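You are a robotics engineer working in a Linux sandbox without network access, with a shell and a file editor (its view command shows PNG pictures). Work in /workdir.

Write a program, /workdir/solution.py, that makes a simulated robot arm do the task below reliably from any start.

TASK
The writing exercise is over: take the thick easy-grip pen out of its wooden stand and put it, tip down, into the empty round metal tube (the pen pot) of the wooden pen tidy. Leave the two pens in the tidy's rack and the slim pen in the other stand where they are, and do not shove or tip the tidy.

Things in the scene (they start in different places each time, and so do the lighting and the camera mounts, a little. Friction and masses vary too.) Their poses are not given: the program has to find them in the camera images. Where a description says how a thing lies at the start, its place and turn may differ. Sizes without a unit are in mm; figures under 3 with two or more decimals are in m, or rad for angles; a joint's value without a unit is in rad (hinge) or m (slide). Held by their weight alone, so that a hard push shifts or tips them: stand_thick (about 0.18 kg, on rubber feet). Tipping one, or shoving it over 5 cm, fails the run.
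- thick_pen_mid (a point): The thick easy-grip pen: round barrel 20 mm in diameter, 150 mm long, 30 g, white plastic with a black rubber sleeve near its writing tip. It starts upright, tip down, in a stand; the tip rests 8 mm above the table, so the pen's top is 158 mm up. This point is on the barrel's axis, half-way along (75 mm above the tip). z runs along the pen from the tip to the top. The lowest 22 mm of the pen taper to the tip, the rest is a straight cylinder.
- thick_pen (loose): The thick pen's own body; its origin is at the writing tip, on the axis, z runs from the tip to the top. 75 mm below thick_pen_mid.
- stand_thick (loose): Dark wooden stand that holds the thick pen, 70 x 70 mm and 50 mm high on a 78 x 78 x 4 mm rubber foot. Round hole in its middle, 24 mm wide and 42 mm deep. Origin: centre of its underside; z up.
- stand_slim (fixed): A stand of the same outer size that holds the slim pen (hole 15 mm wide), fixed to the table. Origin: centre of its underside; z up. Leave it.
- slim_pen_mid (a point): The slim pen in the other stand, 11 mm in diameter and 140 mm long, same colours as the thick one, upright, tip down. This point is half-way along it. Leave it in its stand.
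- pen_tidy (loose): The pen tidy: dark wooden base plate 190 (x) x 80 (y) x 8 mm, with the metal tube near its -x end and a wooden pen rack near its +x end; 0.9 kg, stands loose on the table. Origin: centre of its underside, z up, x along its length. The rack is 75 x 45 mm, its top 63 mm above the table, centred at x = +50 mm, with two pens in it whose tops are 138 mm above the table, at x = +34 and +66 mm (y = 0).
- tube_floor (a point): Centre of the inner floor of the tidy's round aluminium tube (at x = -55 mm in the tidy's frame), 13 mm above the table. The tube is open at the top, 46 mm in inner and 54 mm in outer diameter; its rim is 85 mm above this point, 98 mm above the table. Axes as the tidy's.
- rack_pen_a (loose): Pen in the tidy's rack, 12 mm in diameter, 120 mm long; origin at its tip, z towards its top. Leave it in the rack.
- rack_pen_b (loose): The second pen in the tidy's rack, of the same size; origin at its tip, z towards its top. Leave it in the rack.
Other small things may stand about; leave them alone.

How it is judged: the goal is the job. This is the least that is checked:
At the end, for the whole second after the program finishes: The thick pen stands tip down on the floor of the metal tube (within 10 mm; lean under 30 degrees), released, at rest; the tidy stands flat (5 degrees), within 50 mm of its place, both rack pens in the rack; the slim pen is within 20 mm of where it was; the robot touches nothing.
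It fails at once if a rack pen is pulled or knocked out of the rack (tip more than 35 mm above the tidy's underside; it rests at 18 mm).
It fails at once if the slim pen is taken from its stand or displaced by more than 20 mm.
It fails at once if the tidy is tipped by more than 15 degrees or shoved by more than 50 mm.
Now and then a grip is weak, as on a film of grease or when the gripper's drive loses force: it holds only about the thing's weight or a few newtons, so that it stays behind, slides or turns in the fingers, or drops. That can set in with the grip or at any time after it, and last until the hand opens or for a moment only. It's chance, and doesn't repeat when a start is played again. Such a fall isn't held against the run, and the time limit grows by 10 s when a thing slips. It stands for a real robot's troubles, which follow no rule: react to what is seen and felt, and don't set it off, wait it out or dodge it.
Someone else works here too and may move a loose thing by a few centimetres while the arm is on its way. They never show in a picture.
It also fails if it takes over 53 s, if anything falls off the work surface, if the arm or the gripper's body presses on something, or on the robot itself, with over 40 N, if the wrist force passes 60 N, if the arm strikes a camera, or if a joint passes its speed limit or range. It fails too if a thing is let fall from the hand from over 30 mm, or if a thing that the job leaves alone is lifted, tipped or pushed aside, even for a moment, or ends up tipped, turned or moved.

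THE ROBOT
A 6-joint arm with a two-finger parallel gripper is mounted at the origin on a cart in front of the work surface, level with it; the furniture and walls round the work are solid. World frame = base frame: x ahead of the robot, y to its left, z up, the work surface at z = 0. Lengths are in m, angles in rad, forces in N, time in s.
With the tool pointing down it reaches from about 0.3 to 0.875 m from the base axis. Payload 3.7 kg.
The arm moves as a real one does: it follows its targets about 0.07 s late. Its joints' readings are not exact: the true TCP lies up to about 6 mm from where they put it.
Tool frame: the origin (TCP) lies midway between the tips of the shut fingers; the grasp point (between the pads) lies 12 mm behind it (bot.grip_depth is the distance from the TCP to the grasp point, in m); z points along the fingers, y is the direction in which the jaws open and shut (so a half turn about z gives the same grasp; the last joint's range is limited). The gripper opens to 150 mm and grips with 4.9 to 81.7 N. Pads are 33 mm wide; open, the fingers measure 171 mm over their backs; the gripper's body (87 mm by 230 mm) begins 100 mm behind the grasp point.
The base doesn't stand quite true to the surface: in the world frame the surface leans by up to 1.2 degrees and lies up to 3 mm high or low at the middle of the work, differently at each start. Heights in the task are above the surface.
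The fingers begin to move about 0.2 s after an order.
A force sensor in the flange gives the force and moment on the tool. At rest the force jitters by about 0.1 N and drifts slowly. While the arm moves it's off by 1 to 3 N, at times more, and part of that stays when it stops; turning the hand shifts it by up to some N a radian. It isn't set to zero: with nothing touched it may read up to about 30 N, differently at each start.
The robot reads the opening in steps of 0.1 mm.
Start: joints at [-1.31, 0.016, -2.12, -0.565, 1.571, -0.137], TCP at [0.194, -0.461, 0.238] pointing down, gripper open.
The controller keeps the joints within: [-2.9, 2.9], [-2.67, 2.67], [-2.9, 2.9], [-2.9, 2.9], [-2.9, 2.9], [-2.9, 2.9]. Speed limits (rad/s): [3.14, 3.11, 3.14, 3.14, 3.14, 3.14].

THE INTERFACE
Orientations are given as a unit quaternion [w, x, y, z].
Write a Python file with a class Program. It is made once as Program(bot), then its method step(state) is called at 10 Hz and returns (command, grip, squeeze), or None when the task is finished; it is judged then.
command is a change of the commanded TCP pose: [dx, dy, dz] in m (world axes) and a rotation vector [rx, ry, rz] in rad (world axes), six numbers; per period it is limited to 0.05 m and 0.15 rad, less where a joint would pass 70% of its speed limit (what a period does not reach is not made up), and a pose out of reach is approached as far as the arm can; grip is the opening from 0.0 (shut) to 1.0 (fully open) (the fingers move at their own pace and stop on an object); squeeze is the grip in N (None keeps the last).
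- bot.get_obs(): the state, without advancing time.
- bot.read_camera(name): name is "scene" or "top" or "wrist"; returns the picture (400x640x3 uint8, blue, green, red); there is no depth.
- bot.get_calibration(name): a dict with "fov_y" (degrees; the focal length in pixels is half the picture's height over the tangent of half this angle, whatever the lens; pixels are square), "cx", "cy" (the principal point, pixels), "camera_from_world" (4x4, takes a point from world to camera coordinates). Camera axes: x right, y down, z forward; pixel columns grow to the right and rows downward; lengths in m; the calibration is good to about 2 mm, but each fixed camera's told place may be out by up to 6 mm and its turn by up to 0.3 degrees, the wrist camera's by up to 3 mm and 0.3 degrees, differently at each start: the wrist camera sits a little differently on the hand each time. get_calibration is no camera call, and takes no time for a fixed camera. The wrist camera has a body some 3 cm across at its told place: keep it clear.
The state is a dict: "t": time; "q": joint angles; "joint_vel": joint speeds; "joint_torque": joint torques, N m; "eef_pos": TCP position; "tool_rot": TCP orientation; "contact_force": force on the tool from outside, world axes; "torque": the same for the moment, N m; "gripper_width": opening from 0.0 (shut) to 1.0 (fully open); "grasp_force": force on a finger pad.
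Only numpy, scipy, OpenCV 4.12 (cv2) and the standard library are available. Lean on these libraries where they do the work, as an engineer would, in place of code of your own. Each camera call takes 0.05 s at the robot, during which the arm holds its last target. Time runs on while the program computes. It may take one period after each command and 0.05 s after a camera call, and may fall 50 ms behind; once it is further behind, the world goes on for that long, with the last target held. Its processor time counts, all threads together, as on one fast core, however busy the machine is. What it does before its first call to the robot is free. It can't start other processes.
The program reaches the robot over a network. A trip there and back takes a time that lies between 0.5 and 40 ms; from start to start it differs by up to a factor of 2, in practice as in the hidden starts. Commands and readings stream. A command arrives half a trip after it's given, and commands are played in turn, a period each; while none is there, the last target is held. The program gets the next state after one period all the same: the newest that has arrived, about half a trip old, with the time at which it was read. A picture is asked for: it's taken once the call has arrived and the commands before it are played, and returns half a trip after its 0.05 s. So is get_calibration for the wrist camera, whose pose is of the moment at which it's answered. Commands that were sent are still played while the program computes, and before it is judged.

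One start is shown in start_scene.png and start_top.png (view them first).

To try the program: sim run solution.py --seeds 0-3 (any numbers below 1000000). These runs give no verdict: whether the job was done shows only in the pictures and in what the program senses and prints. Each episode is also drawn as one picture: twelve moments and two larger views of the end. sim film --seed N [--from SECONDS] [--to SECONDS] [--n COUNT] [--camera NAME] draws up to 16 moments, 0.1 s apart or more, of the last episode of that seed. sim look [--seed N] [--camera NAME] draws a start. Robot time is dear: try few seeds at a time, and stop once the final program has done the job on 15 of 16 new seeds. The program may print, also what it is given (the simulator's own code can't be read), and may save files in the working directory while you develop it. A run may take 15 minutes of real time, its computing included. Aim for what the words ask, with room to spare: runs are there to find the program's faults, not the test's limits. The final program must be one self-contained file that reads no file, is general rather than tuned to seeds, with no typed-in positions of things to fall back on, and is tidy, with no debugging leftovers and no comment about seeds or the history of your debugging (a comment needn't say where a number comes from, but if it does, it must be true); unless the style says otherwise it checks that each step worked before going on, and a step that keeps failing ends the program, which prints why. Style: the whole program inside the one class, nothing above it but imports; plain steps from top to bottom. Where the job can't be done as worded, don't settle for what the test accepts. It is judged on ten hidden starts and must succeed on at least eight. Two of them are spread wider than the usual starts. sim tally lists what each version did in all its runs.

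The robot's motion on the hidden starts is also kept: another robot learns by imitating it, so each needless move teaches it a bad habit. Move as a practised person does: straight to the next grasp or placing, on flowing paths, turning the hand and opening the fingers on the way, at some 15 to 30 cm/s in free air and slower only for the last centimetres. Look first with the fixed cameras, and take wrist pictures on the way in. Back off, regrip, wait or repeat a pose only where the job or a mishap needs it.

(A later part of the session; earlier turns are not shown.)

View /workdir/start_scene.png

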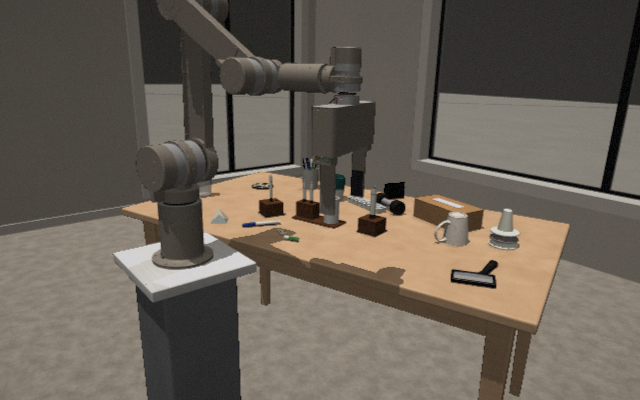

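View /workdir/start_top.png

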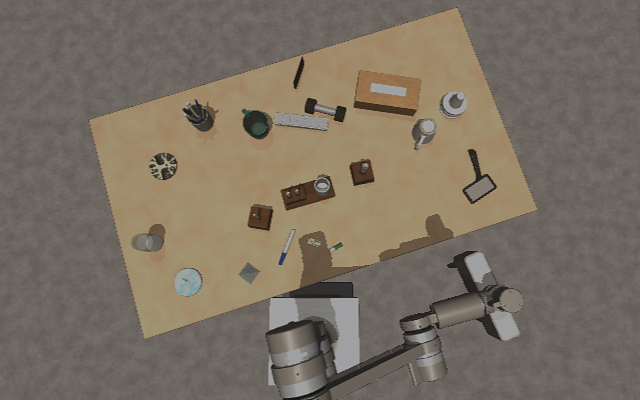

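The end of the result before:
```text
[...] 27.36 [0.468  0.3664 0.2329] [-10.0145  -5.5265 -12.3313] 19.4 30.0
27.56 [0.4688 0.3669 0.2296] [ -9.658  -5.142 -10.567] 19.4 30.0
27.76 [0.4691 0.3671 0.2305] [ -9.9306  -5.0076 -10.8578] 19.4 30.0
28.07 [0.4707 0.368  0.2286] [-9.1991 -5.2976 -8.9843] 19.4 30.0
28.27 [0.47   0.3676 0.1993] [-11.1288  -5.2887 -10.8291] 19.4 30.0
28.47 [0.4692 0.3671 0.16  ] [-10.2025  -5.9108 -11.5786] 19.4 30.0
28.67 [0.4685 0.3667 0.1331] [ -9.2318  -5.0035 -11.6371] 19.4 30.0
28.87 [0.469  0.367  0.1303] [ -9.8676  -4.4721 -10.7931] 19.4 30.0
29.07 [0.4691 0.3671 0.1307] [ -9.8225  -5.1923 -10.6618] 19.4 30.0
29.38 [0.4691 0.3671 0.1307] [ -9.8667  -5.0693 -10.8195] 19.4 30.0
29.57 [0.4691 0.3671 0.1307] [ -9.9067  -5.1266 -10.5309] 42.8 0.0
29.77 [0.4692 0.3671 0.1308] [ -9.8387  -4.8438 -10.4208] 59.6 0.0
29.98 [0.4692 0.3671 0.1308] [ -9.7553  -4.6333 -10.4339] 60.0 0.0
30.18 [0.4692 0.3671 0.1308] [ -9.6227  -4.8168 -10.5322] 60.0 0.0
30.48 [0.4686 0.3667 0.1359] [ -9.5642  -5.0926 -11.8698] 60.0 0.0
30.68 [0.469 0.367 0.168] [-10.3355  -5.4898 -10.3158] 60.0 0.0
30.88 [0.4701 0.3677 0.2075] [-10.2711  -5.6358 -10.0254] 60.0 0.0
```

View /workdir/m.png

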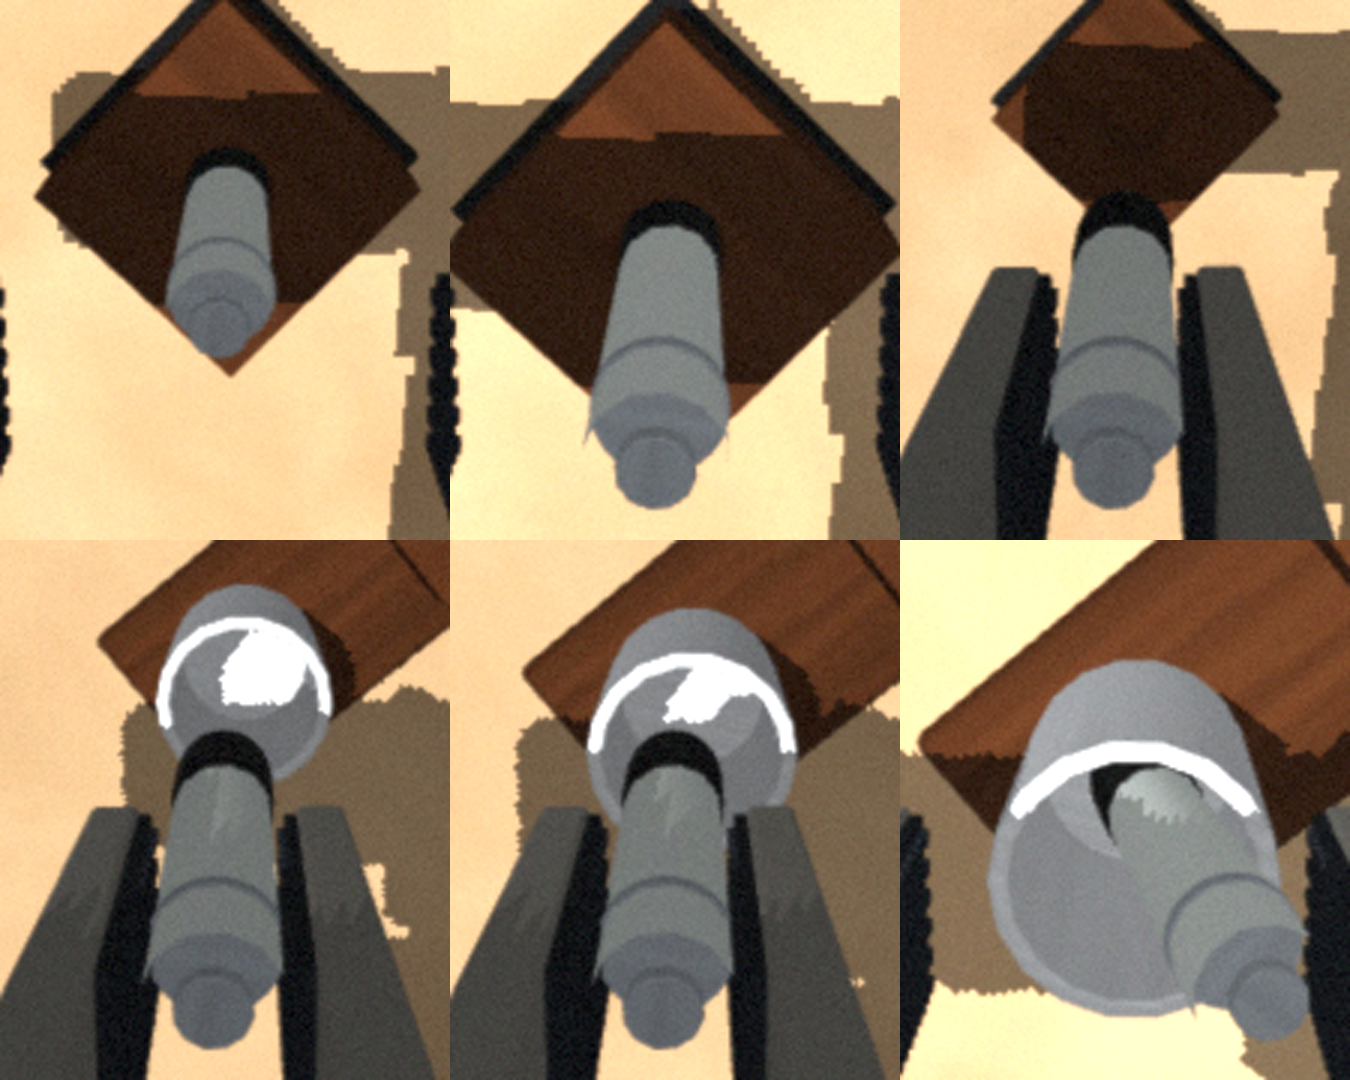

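```bash
cd /workdir; cat > dist.py <<'E'
import cv2,numpy as np,pickle
from scipy.optimize import minimize_scalar
np.set_printoptions(precision=3,suppress=True,linewidth=150)
log,P=pickle.load(open('data/rec_88520355.pkl','rb'))
def k1(pts,c):
    f=200/np.tan(np.radians(c['fov_y']/2));K=np.array([[f,0,c['cx']],[0,f,c['cy']],[0,0,1]])
    def e(k):
        t=0
        for p in pts:
            u=cv2.undistortPoints(p[:,None].astype(float),K,np.array([k,0,0,0.]))[:,0]*f;u-=u.mean(0);s=np.linalg.svd(u)[1];t+=(s[1]/s[0]*np.linalg.svd(p-p.mean(0))[1][0])**2
        return np.sqrt(t/sum(map(len,pts)))
    r=minimize_scalar(e,bounds=(-.3,.3));return r.x,r.fun,e(0)
for i in (12,17,35,38):
    im=P[i]['im'].astype(float)[...,2];pts=[]
    for x in range(640):
        col=im[344:360,x]
        if col[0]>110: pts.append((x,344+((col-col[-1])/(col[0]-col[-1])).sum()))
    print(i,len(pts),k1([np.array(pts)],P[i]['c']))
for fn in ('s_88521433','s_86949251'):
    d=pickle.load(open(f'data/{fn}.pkl','rb'))
    im,c=d['wrist'];g=im.astype(float)[...,2];pts=[]
    for y in range(0,345):
        r=g[y,165:190];e=np.diff(r);j=e.argmax()
        if 1<j<22: w=e[j-1:j+2].clip(0);pts.append((165+j+(w@[-1,0,1])/w.sum(),y))
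    print('wrist',np.array(pts)[::40,0],k1([np.array(pts)],c))
    im,c=d['top'];f=im.astype(float);m=((f[...,2]-f[...,0])>42).astype(np.uint8);m=cv2.morphologyEx(m,cv2.MORPH_OPEN,np.ones((3,3)))
    cn=max(cv2.findContours(m,0,1)[0],key=cv2.contourArea);q=cv2.approxPolyDP(cv2.convexHull(cn),15,True)[:,0].astype(float);cn=cn[:,0].astype(float);L=[]
    for a,b in zip(q,np.roll(q,1,0)):
        t=(b-a)/np.linalg.norm(b-a);s=(cn-a)@t;n=(cn-a)@[t[1],-t[0]];L.append(cn[(abs(n)<4)&(s>8)&(s<np.linalg.norm(b-a)-8)&(cn[:,1]>2)])
    print('top',k1(L,c),[round(k1([l],c)[0],3) for l in L])
for i,pts in ((38,dict(table=(100,100),shadow=(420,190),wood=(305,150),woodsh=(275,195),pen=(304,200),cap=(304,238),foot=(280,148),finger=(170,300),pad=(210,290))),(51,dict(table=(200,100),tube=(310,152),wood=(330,120),sleeve=(304,200))),(23,dict(tissue=(540,90),finger=(160,310),fs=(180,280))),(0,dict(table=(270,190),wood=(374,205),tis=(385,110),tube=(218,211),pen=(306,168),floor=(50,300)))):
    print(i,{k:P[i]['im'][y-1:y+2,x-1:x+2].mean((0,1)).round().tolist() for k,(x,y) in pts.items()})
print(P[38]['im'][190:200,270:280].std((0,1)),P[38]['im'][100:110,100:110].std((0,1)))
E
python3 dist.py
```

```text
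12 188 (np.float64(0.0015695352642279186), np.float64(0.9823716329569285), np.float64(0.9825126290402839))
17 220 (np.float64(-0.0047129762965929505), np.float64(0.7409873025528236), np.float64(0.7429886540606917))
35 188 (np.float64(0.0017341838003669347), np.float64(0.9518329259285112), np.float64(0.9520102553429638))
38 147 (np.float64(0.028184698927234023), np.float64(0.20194339106240214), np.float64(0.20491544817028806))
wrist [177.049 176.143 176.2   175.228 174.209 173.102 172.074 171.039 170.1  ] (np.float64(0.0016382429555446215), np.float64(0.3475814760594128), np.float64(0.34772925101558916))
top (np.float64(0.0037427661483089136), np.float64(0.3599718331012804), np.float64(0.36056436315873913)) [np.float64(0.007), np.float64(0.006), np.float64(0.001), np.float64(-0.01)]
wrist [175.163 174.14  173.069 171.988 171.103 171.212 170.188 169.043 168.036] (np.float64(0.0025639281270043003), np.float64(0.3387665391598772), np.float64(0.3391482783273566))
top (np.float64(0.005034729172864329), np.float64(0.3530540760635198), np.float64(0.3541632150952535)) [np.float64(0.007), np.float64(0.006), np.float64(0.0), np.float64(0.001)]
38 {'table': [106.0, 142.0, 169.0], 'shadow': [49.0, 65.0, 78.0], 'wood': [20.0, 35.0, 62.0], 'woodsh': [7.0, 14.0, 26.0], 'pen': [77.0, 78.0, 76.0], 'cap': [67.0, 63.0, 61.0], 'foot': [21.0, 20.0, 20.0], 'finger': [40.0, 41.0, 43.0], 'pad': [14.0, 11.0, 10.0]}
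51 {'table': [107.0, 140.0, 166.0], 'tube': [80.0, 78.0, 77.0], 'wood': [19.0, 34.0, 60.0], 'sleeve': [11.0, 12.0, 12.0]}
23 {'tissue': [25.0, 40.0, 57.0], 'finger': [37.0, 39.0, 41.0], 'fs': [46.0, 49.0, 50.0]}
0 {'table': [98.0, 126.0, 153.0], 'wood': [27.0, 42.0, 67.0], 'tis': [33.0, 48.0, 65.0], 'tube': [69.0, 70.0, 72.0], 'pen': [77.0, 80.0, 80.0], 'floor': [104.0, 113.0, 121.0]}
[3.574 2.732 2.279] [2.02  1.617 1.7  ]
```

```bash
cd /workdir; cat > v.py <<'E'
import cv2,numpy as np,pickle
from scipy.spatial.transform import Rotation as Ro
log,P=pickle.load(open('data/rec_88520355.pkl','rb'))
z=lambda im,k:cv2.resize(np.clip(im*1.6,0,255).astype(np.uint8),None,fx=k,fy=k,interpolation=cv2.INTER_CUBIC)
def proj(c,X):
    f=200/np.tan(np.radians(c['fov_y']/2));Y=X@c['camera_from_world'][:3,:3].T+c['camera_from_world'][:3,3];return Y[:,:2]/Y[:,2:]*f+[c['cx'],c['cy']]
out=[]
for fn in ('s_88521433','s_86949251'):
    d=pickle.load(open(f'data/{fn}.pkl','rb'));im,c=d['wrist'];st=d['st'];R=Ro.from_quat(st['tool_rot'],scalar_first=True)
    I=z(im,3)
    X=np.array([(x,s*y,zz) for s in(1,-1) for x in(.0165,-.0165) for y in(.075,.0855) for zz in(0,-.04)])
    for u in proj(c,R.apply(X)+st['eef_pos']): cv2.circle(I,tuple((u*3+1).astype(int)),3,(0,0,255),-1)
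    out.append(np.hstack([I[600:1100,:600],I[600:1100,1290:1890]]))
p=P[53];u=proj(p['c'],p['b']['eef_pos'][None])[0].astype(int);print(u)
I=z(p['im'][u[1]-15:u[1]+45,u[0]-20:u[0]+20],12)
cv2.imwrite('m2.png',I)
cv2.imwrite('m.png',np.vstack(out))
E
python3 v.py; sim film --seed 0 --from 22 --to 27 --n 4 --camera scene
```

View /workdir/m.png

View /workdir/m2.png

```text
[246 132]
picture: /workdir/pics/part_0_0.png
```

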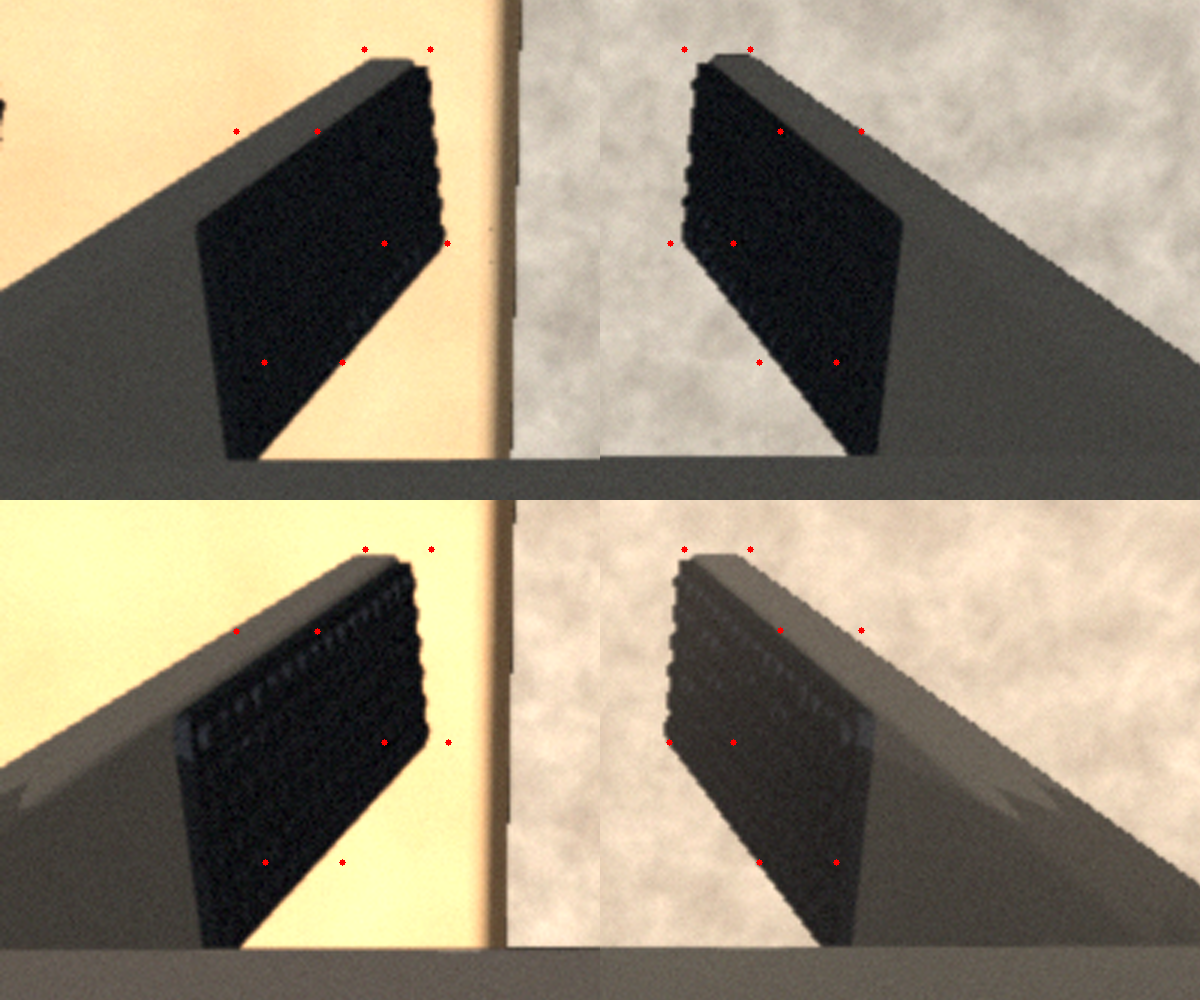

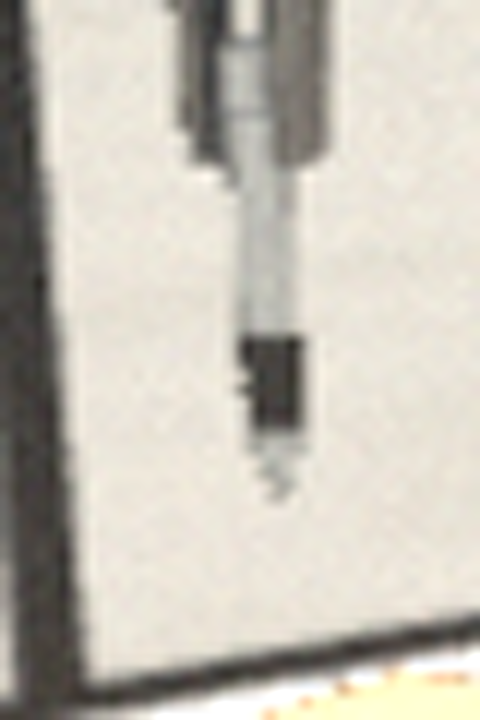

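```bash
cd /workdir; cat > vis.py <<'E'
import cv2
import numpy as np
from scipy.optimize import minimize
from scipy.spatial.transform import Rotation
class V:
    DARK, GREY = 0, 1
    def __init__(self):
        cv2.setNumThreads(1)
        D, G = self.DARK, self.GREY
        self.thick_pen = [(self.rod(0, .022, .001, .0095), G), (self.rod(.022, .054, .0103), D), (self.rod(.054, .139, .010), G), (self.rod(.139, .150, .0055), G)]
        self.slim_pen = [(self.rod(.05, .140, .0055), G)]
        self.stand = [(self.box(.078, .078, 0, .004), D), (self.box(.070, .070, .004, .050), D)]
        self.tidy = [(self.box(.190, .080, 0, .008), D), (self.box(.075, .045, .008, .063) + [.05, 0, 0], D),
                     (self.rod(.008, .098, .027) - [.055, 0, 0], G)] + [(self.rod(.068, .135, .006) + [x, 0, 0], G) for x in (.034, .066)]
    @staticmethod
    def rod(z0, z1, r0, r1=None):
        a = np.arange(20) * np.pi / 10
        return np.vstack([np.c_[r * np.cos(a), r * np.sin(a), np.full(20, z)] for r, z in ((r0, z0), (r1 or r0, z1))])
    @staticmethod
    def box(sx, sy, z0, z1):
        return np.array([(x * sx / 2, y * sy / 2, z) for x in (-1, 1) for y in (-1, 1) for z in (z0, z1)])
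    @staticmethod
    def stood(parts, pose):
        c, s = np.cos(pose[3]), np.sin(pose[3])
        turn = np.array([[c, s, 0], [-s, c, 0], [0, 0, 1]])
        return [(p @ turn + pose[:3], k) for p, k in parts]
    def pen_at(self, tip, axis, parts=None):
        axis = axis / np.linalg.norm(axis)
        side = np.array([-axis[2], 0, axis[0]]) if abs(axis[1]) < .9 else np.array([0, axis[2], -axis[1]])
        side /= np.linalg.norm(side)
        turn = np.array([side, np.cross(axis, side), axis])
        return [(p @ turn + tip, k) for p, k in parts or self.thick_pen]
    def make_view(self, im, c, cfw, zoom=1):
        f = 200 / np.tan(np.radians(c['fov_y'] / 2))
        K = np.array([[f * zoom, 0, (c['cx']) * zoom - .5], [0, f * zoom, (c['cy']) * zoom - .5], [0, 0, 1]])
        s = im[::8, ::8].reshape(-1, 3).astype(float); warm = s[:, 2] - s[:, 0]
        table = np.median(s[warm >= np.percentile(warm, 75)], axis=0)
        if zoom > 1: im = cv2.resize(im, None, fx=zoom, fy=zoom)
        b, g, r = (ch.astype(np.float32) / np.float32(t) for ch, t in zip(cv2.split(im), table))
        ramp = lambda x: np.clip(x, -1, 1)
        grey = np.minimum((b - r) / (b + r + .02) * 20 - 2.2, (g - .27) * 20)
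        dark = np.maximum((.24 - g) * 20, (r - g) / (r + g + .02) * 30 - 2.7)
        return dict(P=K @ cfw[:3], gain=ramp(cv2.merge([dark, grey])), eye=np.linalg.inv(cfw)[:3, 3])
    @staticmethod
    def project(view, pts):
        u = pts @ view['P'][:, :3].T + view['P'][:, 3]
        return u[:, :2] / u[:, 2:]
    def match(self, view, parts):
        hulls = [cv2.convexHull(self.project(view, p).astype(np.float32))[:, 0] for p, _ in parts]
        all_ = np.vstack(hulls); size = view['gain'].shape[1::-1]
        lo = np.clip(all_.min(0), 0, size).astype(int); hi = np.clip(all_.max(0) + 2, 0, size).astype(int)
        if (hi <= lo).any(): return 0., 0.
        canvas = np.zeros((hi[1] - lo[1], hi[0] - lo[0], 2), np.float32)
        for h, (_, k) in zip(hulls, parts):
            cv2.fillConvexPoly(canvas, ((h - lo) * 16).astype(np.int32), (1 - k, k), shift=4)
        g = view['gain'][lo[1]:hi[1], lo[0]:hi[0]]
        return float(np.vdot(canvas, g)), float(np.vdot(canvas, np.abs(g)))
    def fit(self, views, shape, start, step, prior=0, evals=120):
        start, step = np.array(start, float), np.array(step)
        cost = lambda u: np.sum(prior * u * u) - sum(self.match(v, shape(start + u * step))[0] for v in views)
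        n = len(start)
        r = minimize(cost, np.zeros(n), method='Nelder-Mead', options=dict(initial_simplex=np.vstack([np.zeros(n), np.eye(n)]), maxfev=evals, xatol=.03, fatol=3))
        return start + r.x * step, -r.fun
    def search(self, view, parts, heights, centre, half, yaws, count=1, cell=.004):
        pad = .125
        n = np.round((np.array(half) + pad) / cell).astype(int); m = int(pad / cell)
        origin = np.array(centre[:2]) - n * cell
        maps = []
        for k, z in enumerate(heights):
            H = view['P'] @ np.array([[cell, 0, origin[0]], [0, cell, origin[1]], [0, 0, z], [0, 0, 1]])
            maps.append(cv2.warpPerspective(view['gain'][..., k], H, tuple(2 * n + 1), flags=cv2.INTER_LINEAR | cv2.WARP_INVERSE_MAP))
        scores = []
        for yaw in yaws:
            t = np.zeros((2 * m + 1, 2 * m + 1, 2), np.float32)
            for p, k in self.stood(parts, np.array([0, 0, 0, yaw])):
                cv2.fillConvexPoly(t, cv2.convexHull(np.round(p[:, :2] / cell + m).astype(np.int32)), (1 - k, k))
            body = t.max(2); t[..., 0] -= .5 * (cv2.dilate(body, np.ones((9, 9))) - body)
            scores.append(sum(cv2.matchTemplate(maps[k], t[..., k].copy(), cv2.TM_CCORR) for k in (0, 1)))
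        best, which = np.max(scores, 0), np.argmax(scores, 0); out = []
        for _ in range(count):
            i, j = np.unravel_index(best.argmax(), best.shape)
            out.append(np.r_[origin + (np.array([j, i]) + m) * cell, 0, yaws[which[i, j]]])
            cv2.circle(best, (int(j), int(i)), int(.07 / cell), -1e9, -1)
        return out
E
cat > t1.py <<'E'
from vis import *
import pickle,time
np.set_printoptions(precision=4,suppress=True,linewidth=170)
log,P=pickle.load(open('data/rec_88520355.pkl','rb'))
s=V()
def T(st):
    T=np.eye(4);T[:3,:3]=Rotation.from_quat(st['tool_rot'],scalar_first=True).as_matrix();T[:3,3]=st['eef_pos'];return T
M=P[1]['c']['camera_from_world']@T(P[1]['d'])
def wv(i,zoom=1):
    p=P[i];v=s.make_view(p['im'],p['c'],M@np.linalg.inv(T(p['b'])),zoom);w=p['b']['gripper_width']*.075;t=T(p['b'])
    for sg in(1,-1):
        X=np.array([(x,sg*y,z) for z,hx,ys in((.002,.019,(w-.002,w+.013)),(-.11,.025,(w-.002,w+.035))) for x in(-hx,hx) for y in ys])
        cv2.fillConvexPoly(v['gain'],cv2.convexHull(s.project(v,X@t[:3,:3].T+t[:3,3]).astype(np.int32)),(0,0))
    v['gain'][330*zoom:]=0
    return v
def show(v,parts=()):
    g=v['gain'];I=np.dstack([g[...,1],g[...,1]*0,g[...,0]]).clip(0)*200+(g[...,:1]==0)*50;I=np.ascontiguousarray(I.astype(np.uint8))
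    for p,k in parts: cv2.polylines(I,[cv2.convexHull(s.project(v,p).round().astype(np.int32))],1,(0,255,0))
    return I
if __name__=='__main__':
    t=time.process_time();v=s.make_view(P[0]['im'],P[0]['c'],P[0]['c']['camera_from_world'],2);print(time.process_time()-t)
    td=s.search(v,s.tidy,(.01,.06),(.55,0),(.35,.7),np.arange(24)*np.pi/12)[0];print(td,time.process_time()-t)
    td,_=s.fit([v],lambda x:s.stood(s.tidy,x),td,[.006,.006,.003,.1],[0,0,20,0]);print(td,time.process_time()-t)
    th=s.stand+s.pen_at(np.array([0,0,.008]),np.array([0,0,1.]))[1:]
    th[2]=(s.rod(.05,.062,.0103),0)
    C=s.search(v,th,(.04,.1),(.55,0),(.35,.7),np.arange(4)*np.pi/8,5);print(time.process_time()-t)
    for c in C:
        x,_=s.fit([v],lambda x:s.stood(th,x),c,[.006,.006,.003,.1],[0,0,20,0]);print(x,s.match(v,s.stood(th,x)))
    I=[cv2.resize(show(v),(640,400))]
    st=np.array([.610,.026,0,.75])
    for i in list(range(8,13))+list(range(15,40)):
        v=wv(i);t=time.process_time();x,_=s.fit([v],lambda x:s.stood(th,x),st,[.005,.005,.008,.1],evals=250);m=s.match(v,s.stood(th,x))
        ts=[l['t'] for l in log];vel=(P[i]['b']['eef_pos']-P[i]['a']['eef_pos'])/(P[i]['b']['t']-P[i]['a']['t'])
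        print(i,x,round(m[0]/(m[1]+1),2),int(m[1]),vel,(P[i]['d']['eef_pos']-P[i]['b']['eef_pos'])/(P[i]['d']['t']-P[i]['b']['t']),round(time.process_time()-t,3))
        if i in(9,20,38):I.append(show(v,s.stood(th,x)))
    for i in range(47,56):
        if P[i]['n']!='wrist':continue
        v=wv(i);t=time.process_time();x,_=s.fit([v],lambda x:s.stood(s.tidy,x),td,[.005,.005,.008,.1],evals=250);m=s.match(v,s.stood(s.tidy,x));print(i,x,m,time.process_time()-t)
        if i in(49,54):I.append(show(v,s.stood(s.tidy,x)))
    cv2.imwrite('m.png',np.vstack([np.hstack(I[i:i+2]) for i in(0,2,4)]))
E
OMP_NUM_THREADS=1 python3 t1.py
```

View /workdir/m.png

```text
0.131137799
[0.522  0.356  0.     6.0214] 0.22301882899999992
[ 0.5228  0.3556 -0.0007  6.047 ] 0.24608915900000006
0.26170598599999995
[ 0.6146  0.0296 -0.0012  0.8422] (1325.351318359375, 1814.95849609375)
[ 0.5026 -0.2318 -0.0004  0.0543] (1144.1236572265625, 1912.6158447265625)
[ 0.5487  0.3443 -0.0012  1.1398] (1073.486572265625, 2017.127197265625)
[0.4802 0.3563 0.0018 0.8966] (216.4640350341797, 2046.08935546875)
[0.554  0.3496 0.0013 1.3323] (1164.985107421875, 2049.23388671875)
8 [ 0.6126  0.0399 -0.0095  0.8702] 0.97 8193 [0.1382 0.1604 0.01  ] [0.0802 0.0904 0.0045] 0.042
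9 [ 0.6124  0.0335 -0.0043  0.8563] 0.94 6592 [0.1104 0.1301 0.0078] [0.0655 0.0744 0.0037] 0.037
10 [ 0.6104  0.0288 -0.0067  0.8609] 0.95 5841 [0.0646 0.0785 0.0026] [0.0374 0.0414 0.0027] 0.034
11 [ 0.6069  0.0255 -0.0106  0.8409] 0.97 5801 [ 0.0173  0.0221 -0.0003] [0.0087 0.0095 0.0011] 0.032
12 [ 0.6067  0.0245 -0.0096  0.8426] 0.97 5802 [-0.0001  0.0004 -0.0014] [-0.      0.0012 -0.0013] 0.054
15 [ 0.6076  0.0328 -0.0069  0.8425] 0.96 5864 [-0.0002  0.1473  0.0002] [-0.001   0.0791 -0.0004] 0.035
16 [ 0.6077  0.0326 -0.0078  0.8451] 0.97 6209 [-0.0007  0.1868 -0.0004] [-0.0004  0.0968 -0.0015] 0.039
17 [ 0.609   0.0227 -0.001   0.8444] 0.95 7151 [ 0.0004 -0.0014  0.    ] [ 0.0003 -0.0012 -0.    ] 0.041
18 [0.6111 0.0193 0.0053 0.8553] 0.9 7193 [-0.0015 -0.0864  0.0014] [-0.0054 -0.0522 -0.    ] 0.041
19 [0.6106 0.0131 0.0035 0.892 ] 0.92 5061 [-0.0023 -0.1898 -0.0007] [-0.009  -0.1074 -0.0049] 0.043
20 [0.6103 0.0116 0.0065 0.8405] 0.85 5899 [-0.0015 -0.2229 -0.0005] [-0.0074 -0.1248 -0.0053] 0.04
21 [ 0.6053  0.0181 -0.0134  0.8624] 0.97 6055 [-0.0059 -0.1695 -0.0069] [-0.0045 -0.0933 -0.0055] 0.062
22 [ 0.606   0.0259 -0.0117  0.8511] 0.97 6813 [ 0.0007 -0.0569 -0.0003] [-0.0003 -0.0289 -0.0015] 0.054
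23 [ 0.6064  0.0287 -0.0112  0.8417] 0.96 6947 [-0.0002 -0.0011 -0.0003] [-0.0002 -0.0008 -0.0002] 0.047
24 [ 0.6068  0.0303 -0.0104  0.8302] 0.96 6976 [-0.0099  0.0275  0.0047] [-0.0046  0.0216  0.0071] 0.044
25 [ 0.6066  0.0321 -0.0112  0.8263] 0.96 6707 [-0.0289  0.0618  0.0013] [-0.0097  0.0383  0.0081] 0.034
26 [ 0.6065  0.0308 -0.0051  0.82  ] 0.93 6650 [-0.0394  0.084   0.0022] [-0.0125  0.0481  0.0104] 0.027
27 [ 0.6052  0.0304 -0.0057  0.804 ] 0.93 6600 [-0.0411  0.0835  0.0016] [-0.0095  0.0385  0.0086] 0.042
28 [ 0.6048  0.0309 -0.0107  0.8204] 0.95 6788 [-0.0347  0.0719  0.0008] [-0.0098  0.0297  0.0049] 0.041
29 [ 0.6062  0.0277 -0.0037  0.8463] 0.92 7407 [-0.0213  0.0432  0.0002] [-0.0068  0.0173  0.0022] 0.038
30 [ 0.6085  0.0277 -0.0086  0.8433] 0.97 7493 [0.     0.0001 0.    ] [ 0.0001  0.     -0.    ] 0.031
31 [ 0.6111  0.0284 -0.0083  0.8584] 0.97 7349 [ 0.0321  0.0012 -0.0025] [ 0.0153  0.005  -0.0067] 0.034
32 [ 0.6129  0.0279 -0.0093  0.8805] 0.98 6646 [ 0.0621  0.0021 -0.0015] [ 0.0261  0.0076 -0.0069] 0.03
33 [ 0.6123  0.0257 -0.0082  0.8734] 0.98 6015 [ 0.0619  0.0014 -0.002 ] [ 0.0233  0.005  -0.0085] 0.043
34 [ 0.6098  0.0242 -0.0072  0.8526] 0.96 5874 [ 0.0303  0.0003 -0.0008] [ 0.0108  0.0012 -0.0041] 0.038
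35 [ 0.6077  0.0242 -0.0046  0.8682] 0.91 5960 [0. 0. 0.] [ 0.0001 -0.0001  0.0001] 0.039
36 [ 0.6039  0.0243 -0.0215  0.8328] 0.97 5926 [-0.0116  0.0008 -0.124 ] [-0.0429  0.0031 -0.1161] 0.049
37 [ 0.6047  0.0253 -0.0197  0.841 ] 0.97 7844 [-0.0151  0.001  -0.1909] [-0.0362  0.0026 -0.125 ] 0.061
38 [ 0.607   0.0253 -0.0059  0.8475] 0.97 9285 [ 0.0009 -0.0001  0.0027] [ 0.0008 -0.      0.0026] 0.046
39 [ 0.6076  0.0258 -0.0017  0.8387] 0.96 13938 [ 0.0001 -0.      0.0001] [ 0.     -0.0001  0.    ] 0.051
47 [0.5069 0.3604 0.0002 6.0887] (13833.052734375, 15165.4658203125) 0.05840811600000029
48 [0.5103 0.3598 0.0009 6.0879] (12495.6708984375, 13685.939453125) 0.04263038900000016
49 [ 0.5148  0.3553 -0.0012  6.0793] (12040.625, 12814.791015625) 0.04678095999999998
50 [0.5186 0.3493 0.0022 6.0728] (11244.041015625, 12943.568359375) 0.05542479499999997
51 [0.5189 0.3476 0.013  6.0713] (10706.103515625, 13508.798828125) 0.054762454000000016
54 [0.5191 0.347  0.0012 6.0695] (15340.1591796875, 17236.5234375) 0.059713136000000056
55 [0.519  0.3483 0.0094 6.0625] (25768.798828125, 29537.802734375) 0.07657783400000007
```

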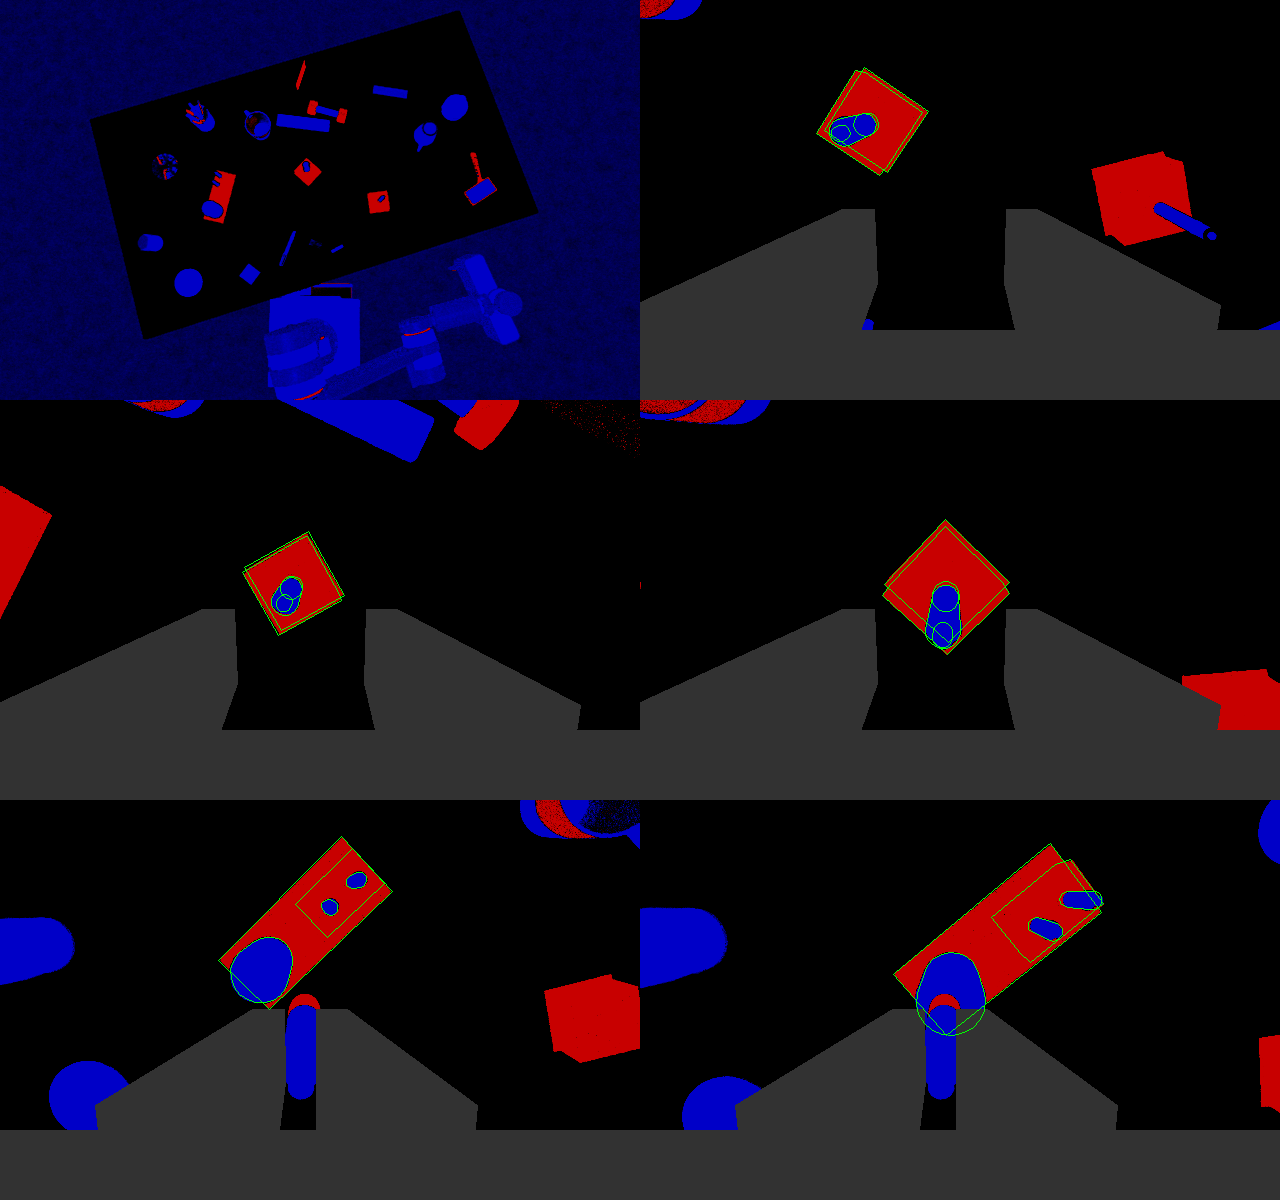

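```bash
cd /workdir; cat > t2.py <<'E'
from t1 import *
vs=[wv(i,2) for i in (12,17,23,30,38,39)]
def shape(x):
    parts=[(s.rod(.042,x[6],.0103),0),(s.rod(x[6],x[7],x[10]),1),(s.rod(x[7],x[8],x[9]),1)]
    return s.stood(s.stand,x[:4])+s.pen_at(x[:3]+[0,0,.008],np.array([x[4],x[5],1]),parts)
x=np.array([.607,.0253,-.006,.845,0,0,.054,.139,.150,.0055,.01]);st=np.array([.002,.002,.003,.03,.02,.02,.003,.003,.003,.001,.0005])
for k in range(4):
    x,c=s.fit(vs,shape,x,st/(1+k),evals=500);print(x,c)
for v in vs: m=s.match(v,shape(x));print(m[0]/m[1])
for z in (1,2):
  t=time.process_time();wv(38,z);print(time.process_time()-t)
cv2.imwrite('m.png',np.hstack([show(vs[5],shape(x))[230:630,420:800],show(vs[2],shape(x))[30:430,150:530],show(vs[1],shape(x))[200:600,740:1120]]))
E
OMP_NUM_THREADS=1 python3 t2.py
```

View /workdir/m.png

```text
[ 0.6078  0.0256 -0.0019  0.842   0.0077 -0.0041  0.0573  0.1364  0.1544  0.0058  0.01  ] 189598.794921875
[ 0.6078  0.0255 -0.0021  0.8413  0.0085 -0.0035  0.0578  0.1361  0.1547  0.0058  0.0101] 189711.671875
[ 0.6078  0.0255 -0.0021  0.8414  0.0088 -0.0035  0.0586  0.1361  0.1547  0.0058  0.0101] 189871.03515625
[ 0.6078  0.0255 -0.0021  0.8414  0.0088 -0.0035  0.0586  0.1361  0.1548  0.0059  0.0101] 189879.0625
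0.911225763060433
0.8586780562291638
0.910731496109384
0.9364985340237258
0.9631420293039632
0.9714126339059208
0.0031611799999993195
0.025837620999999977
```

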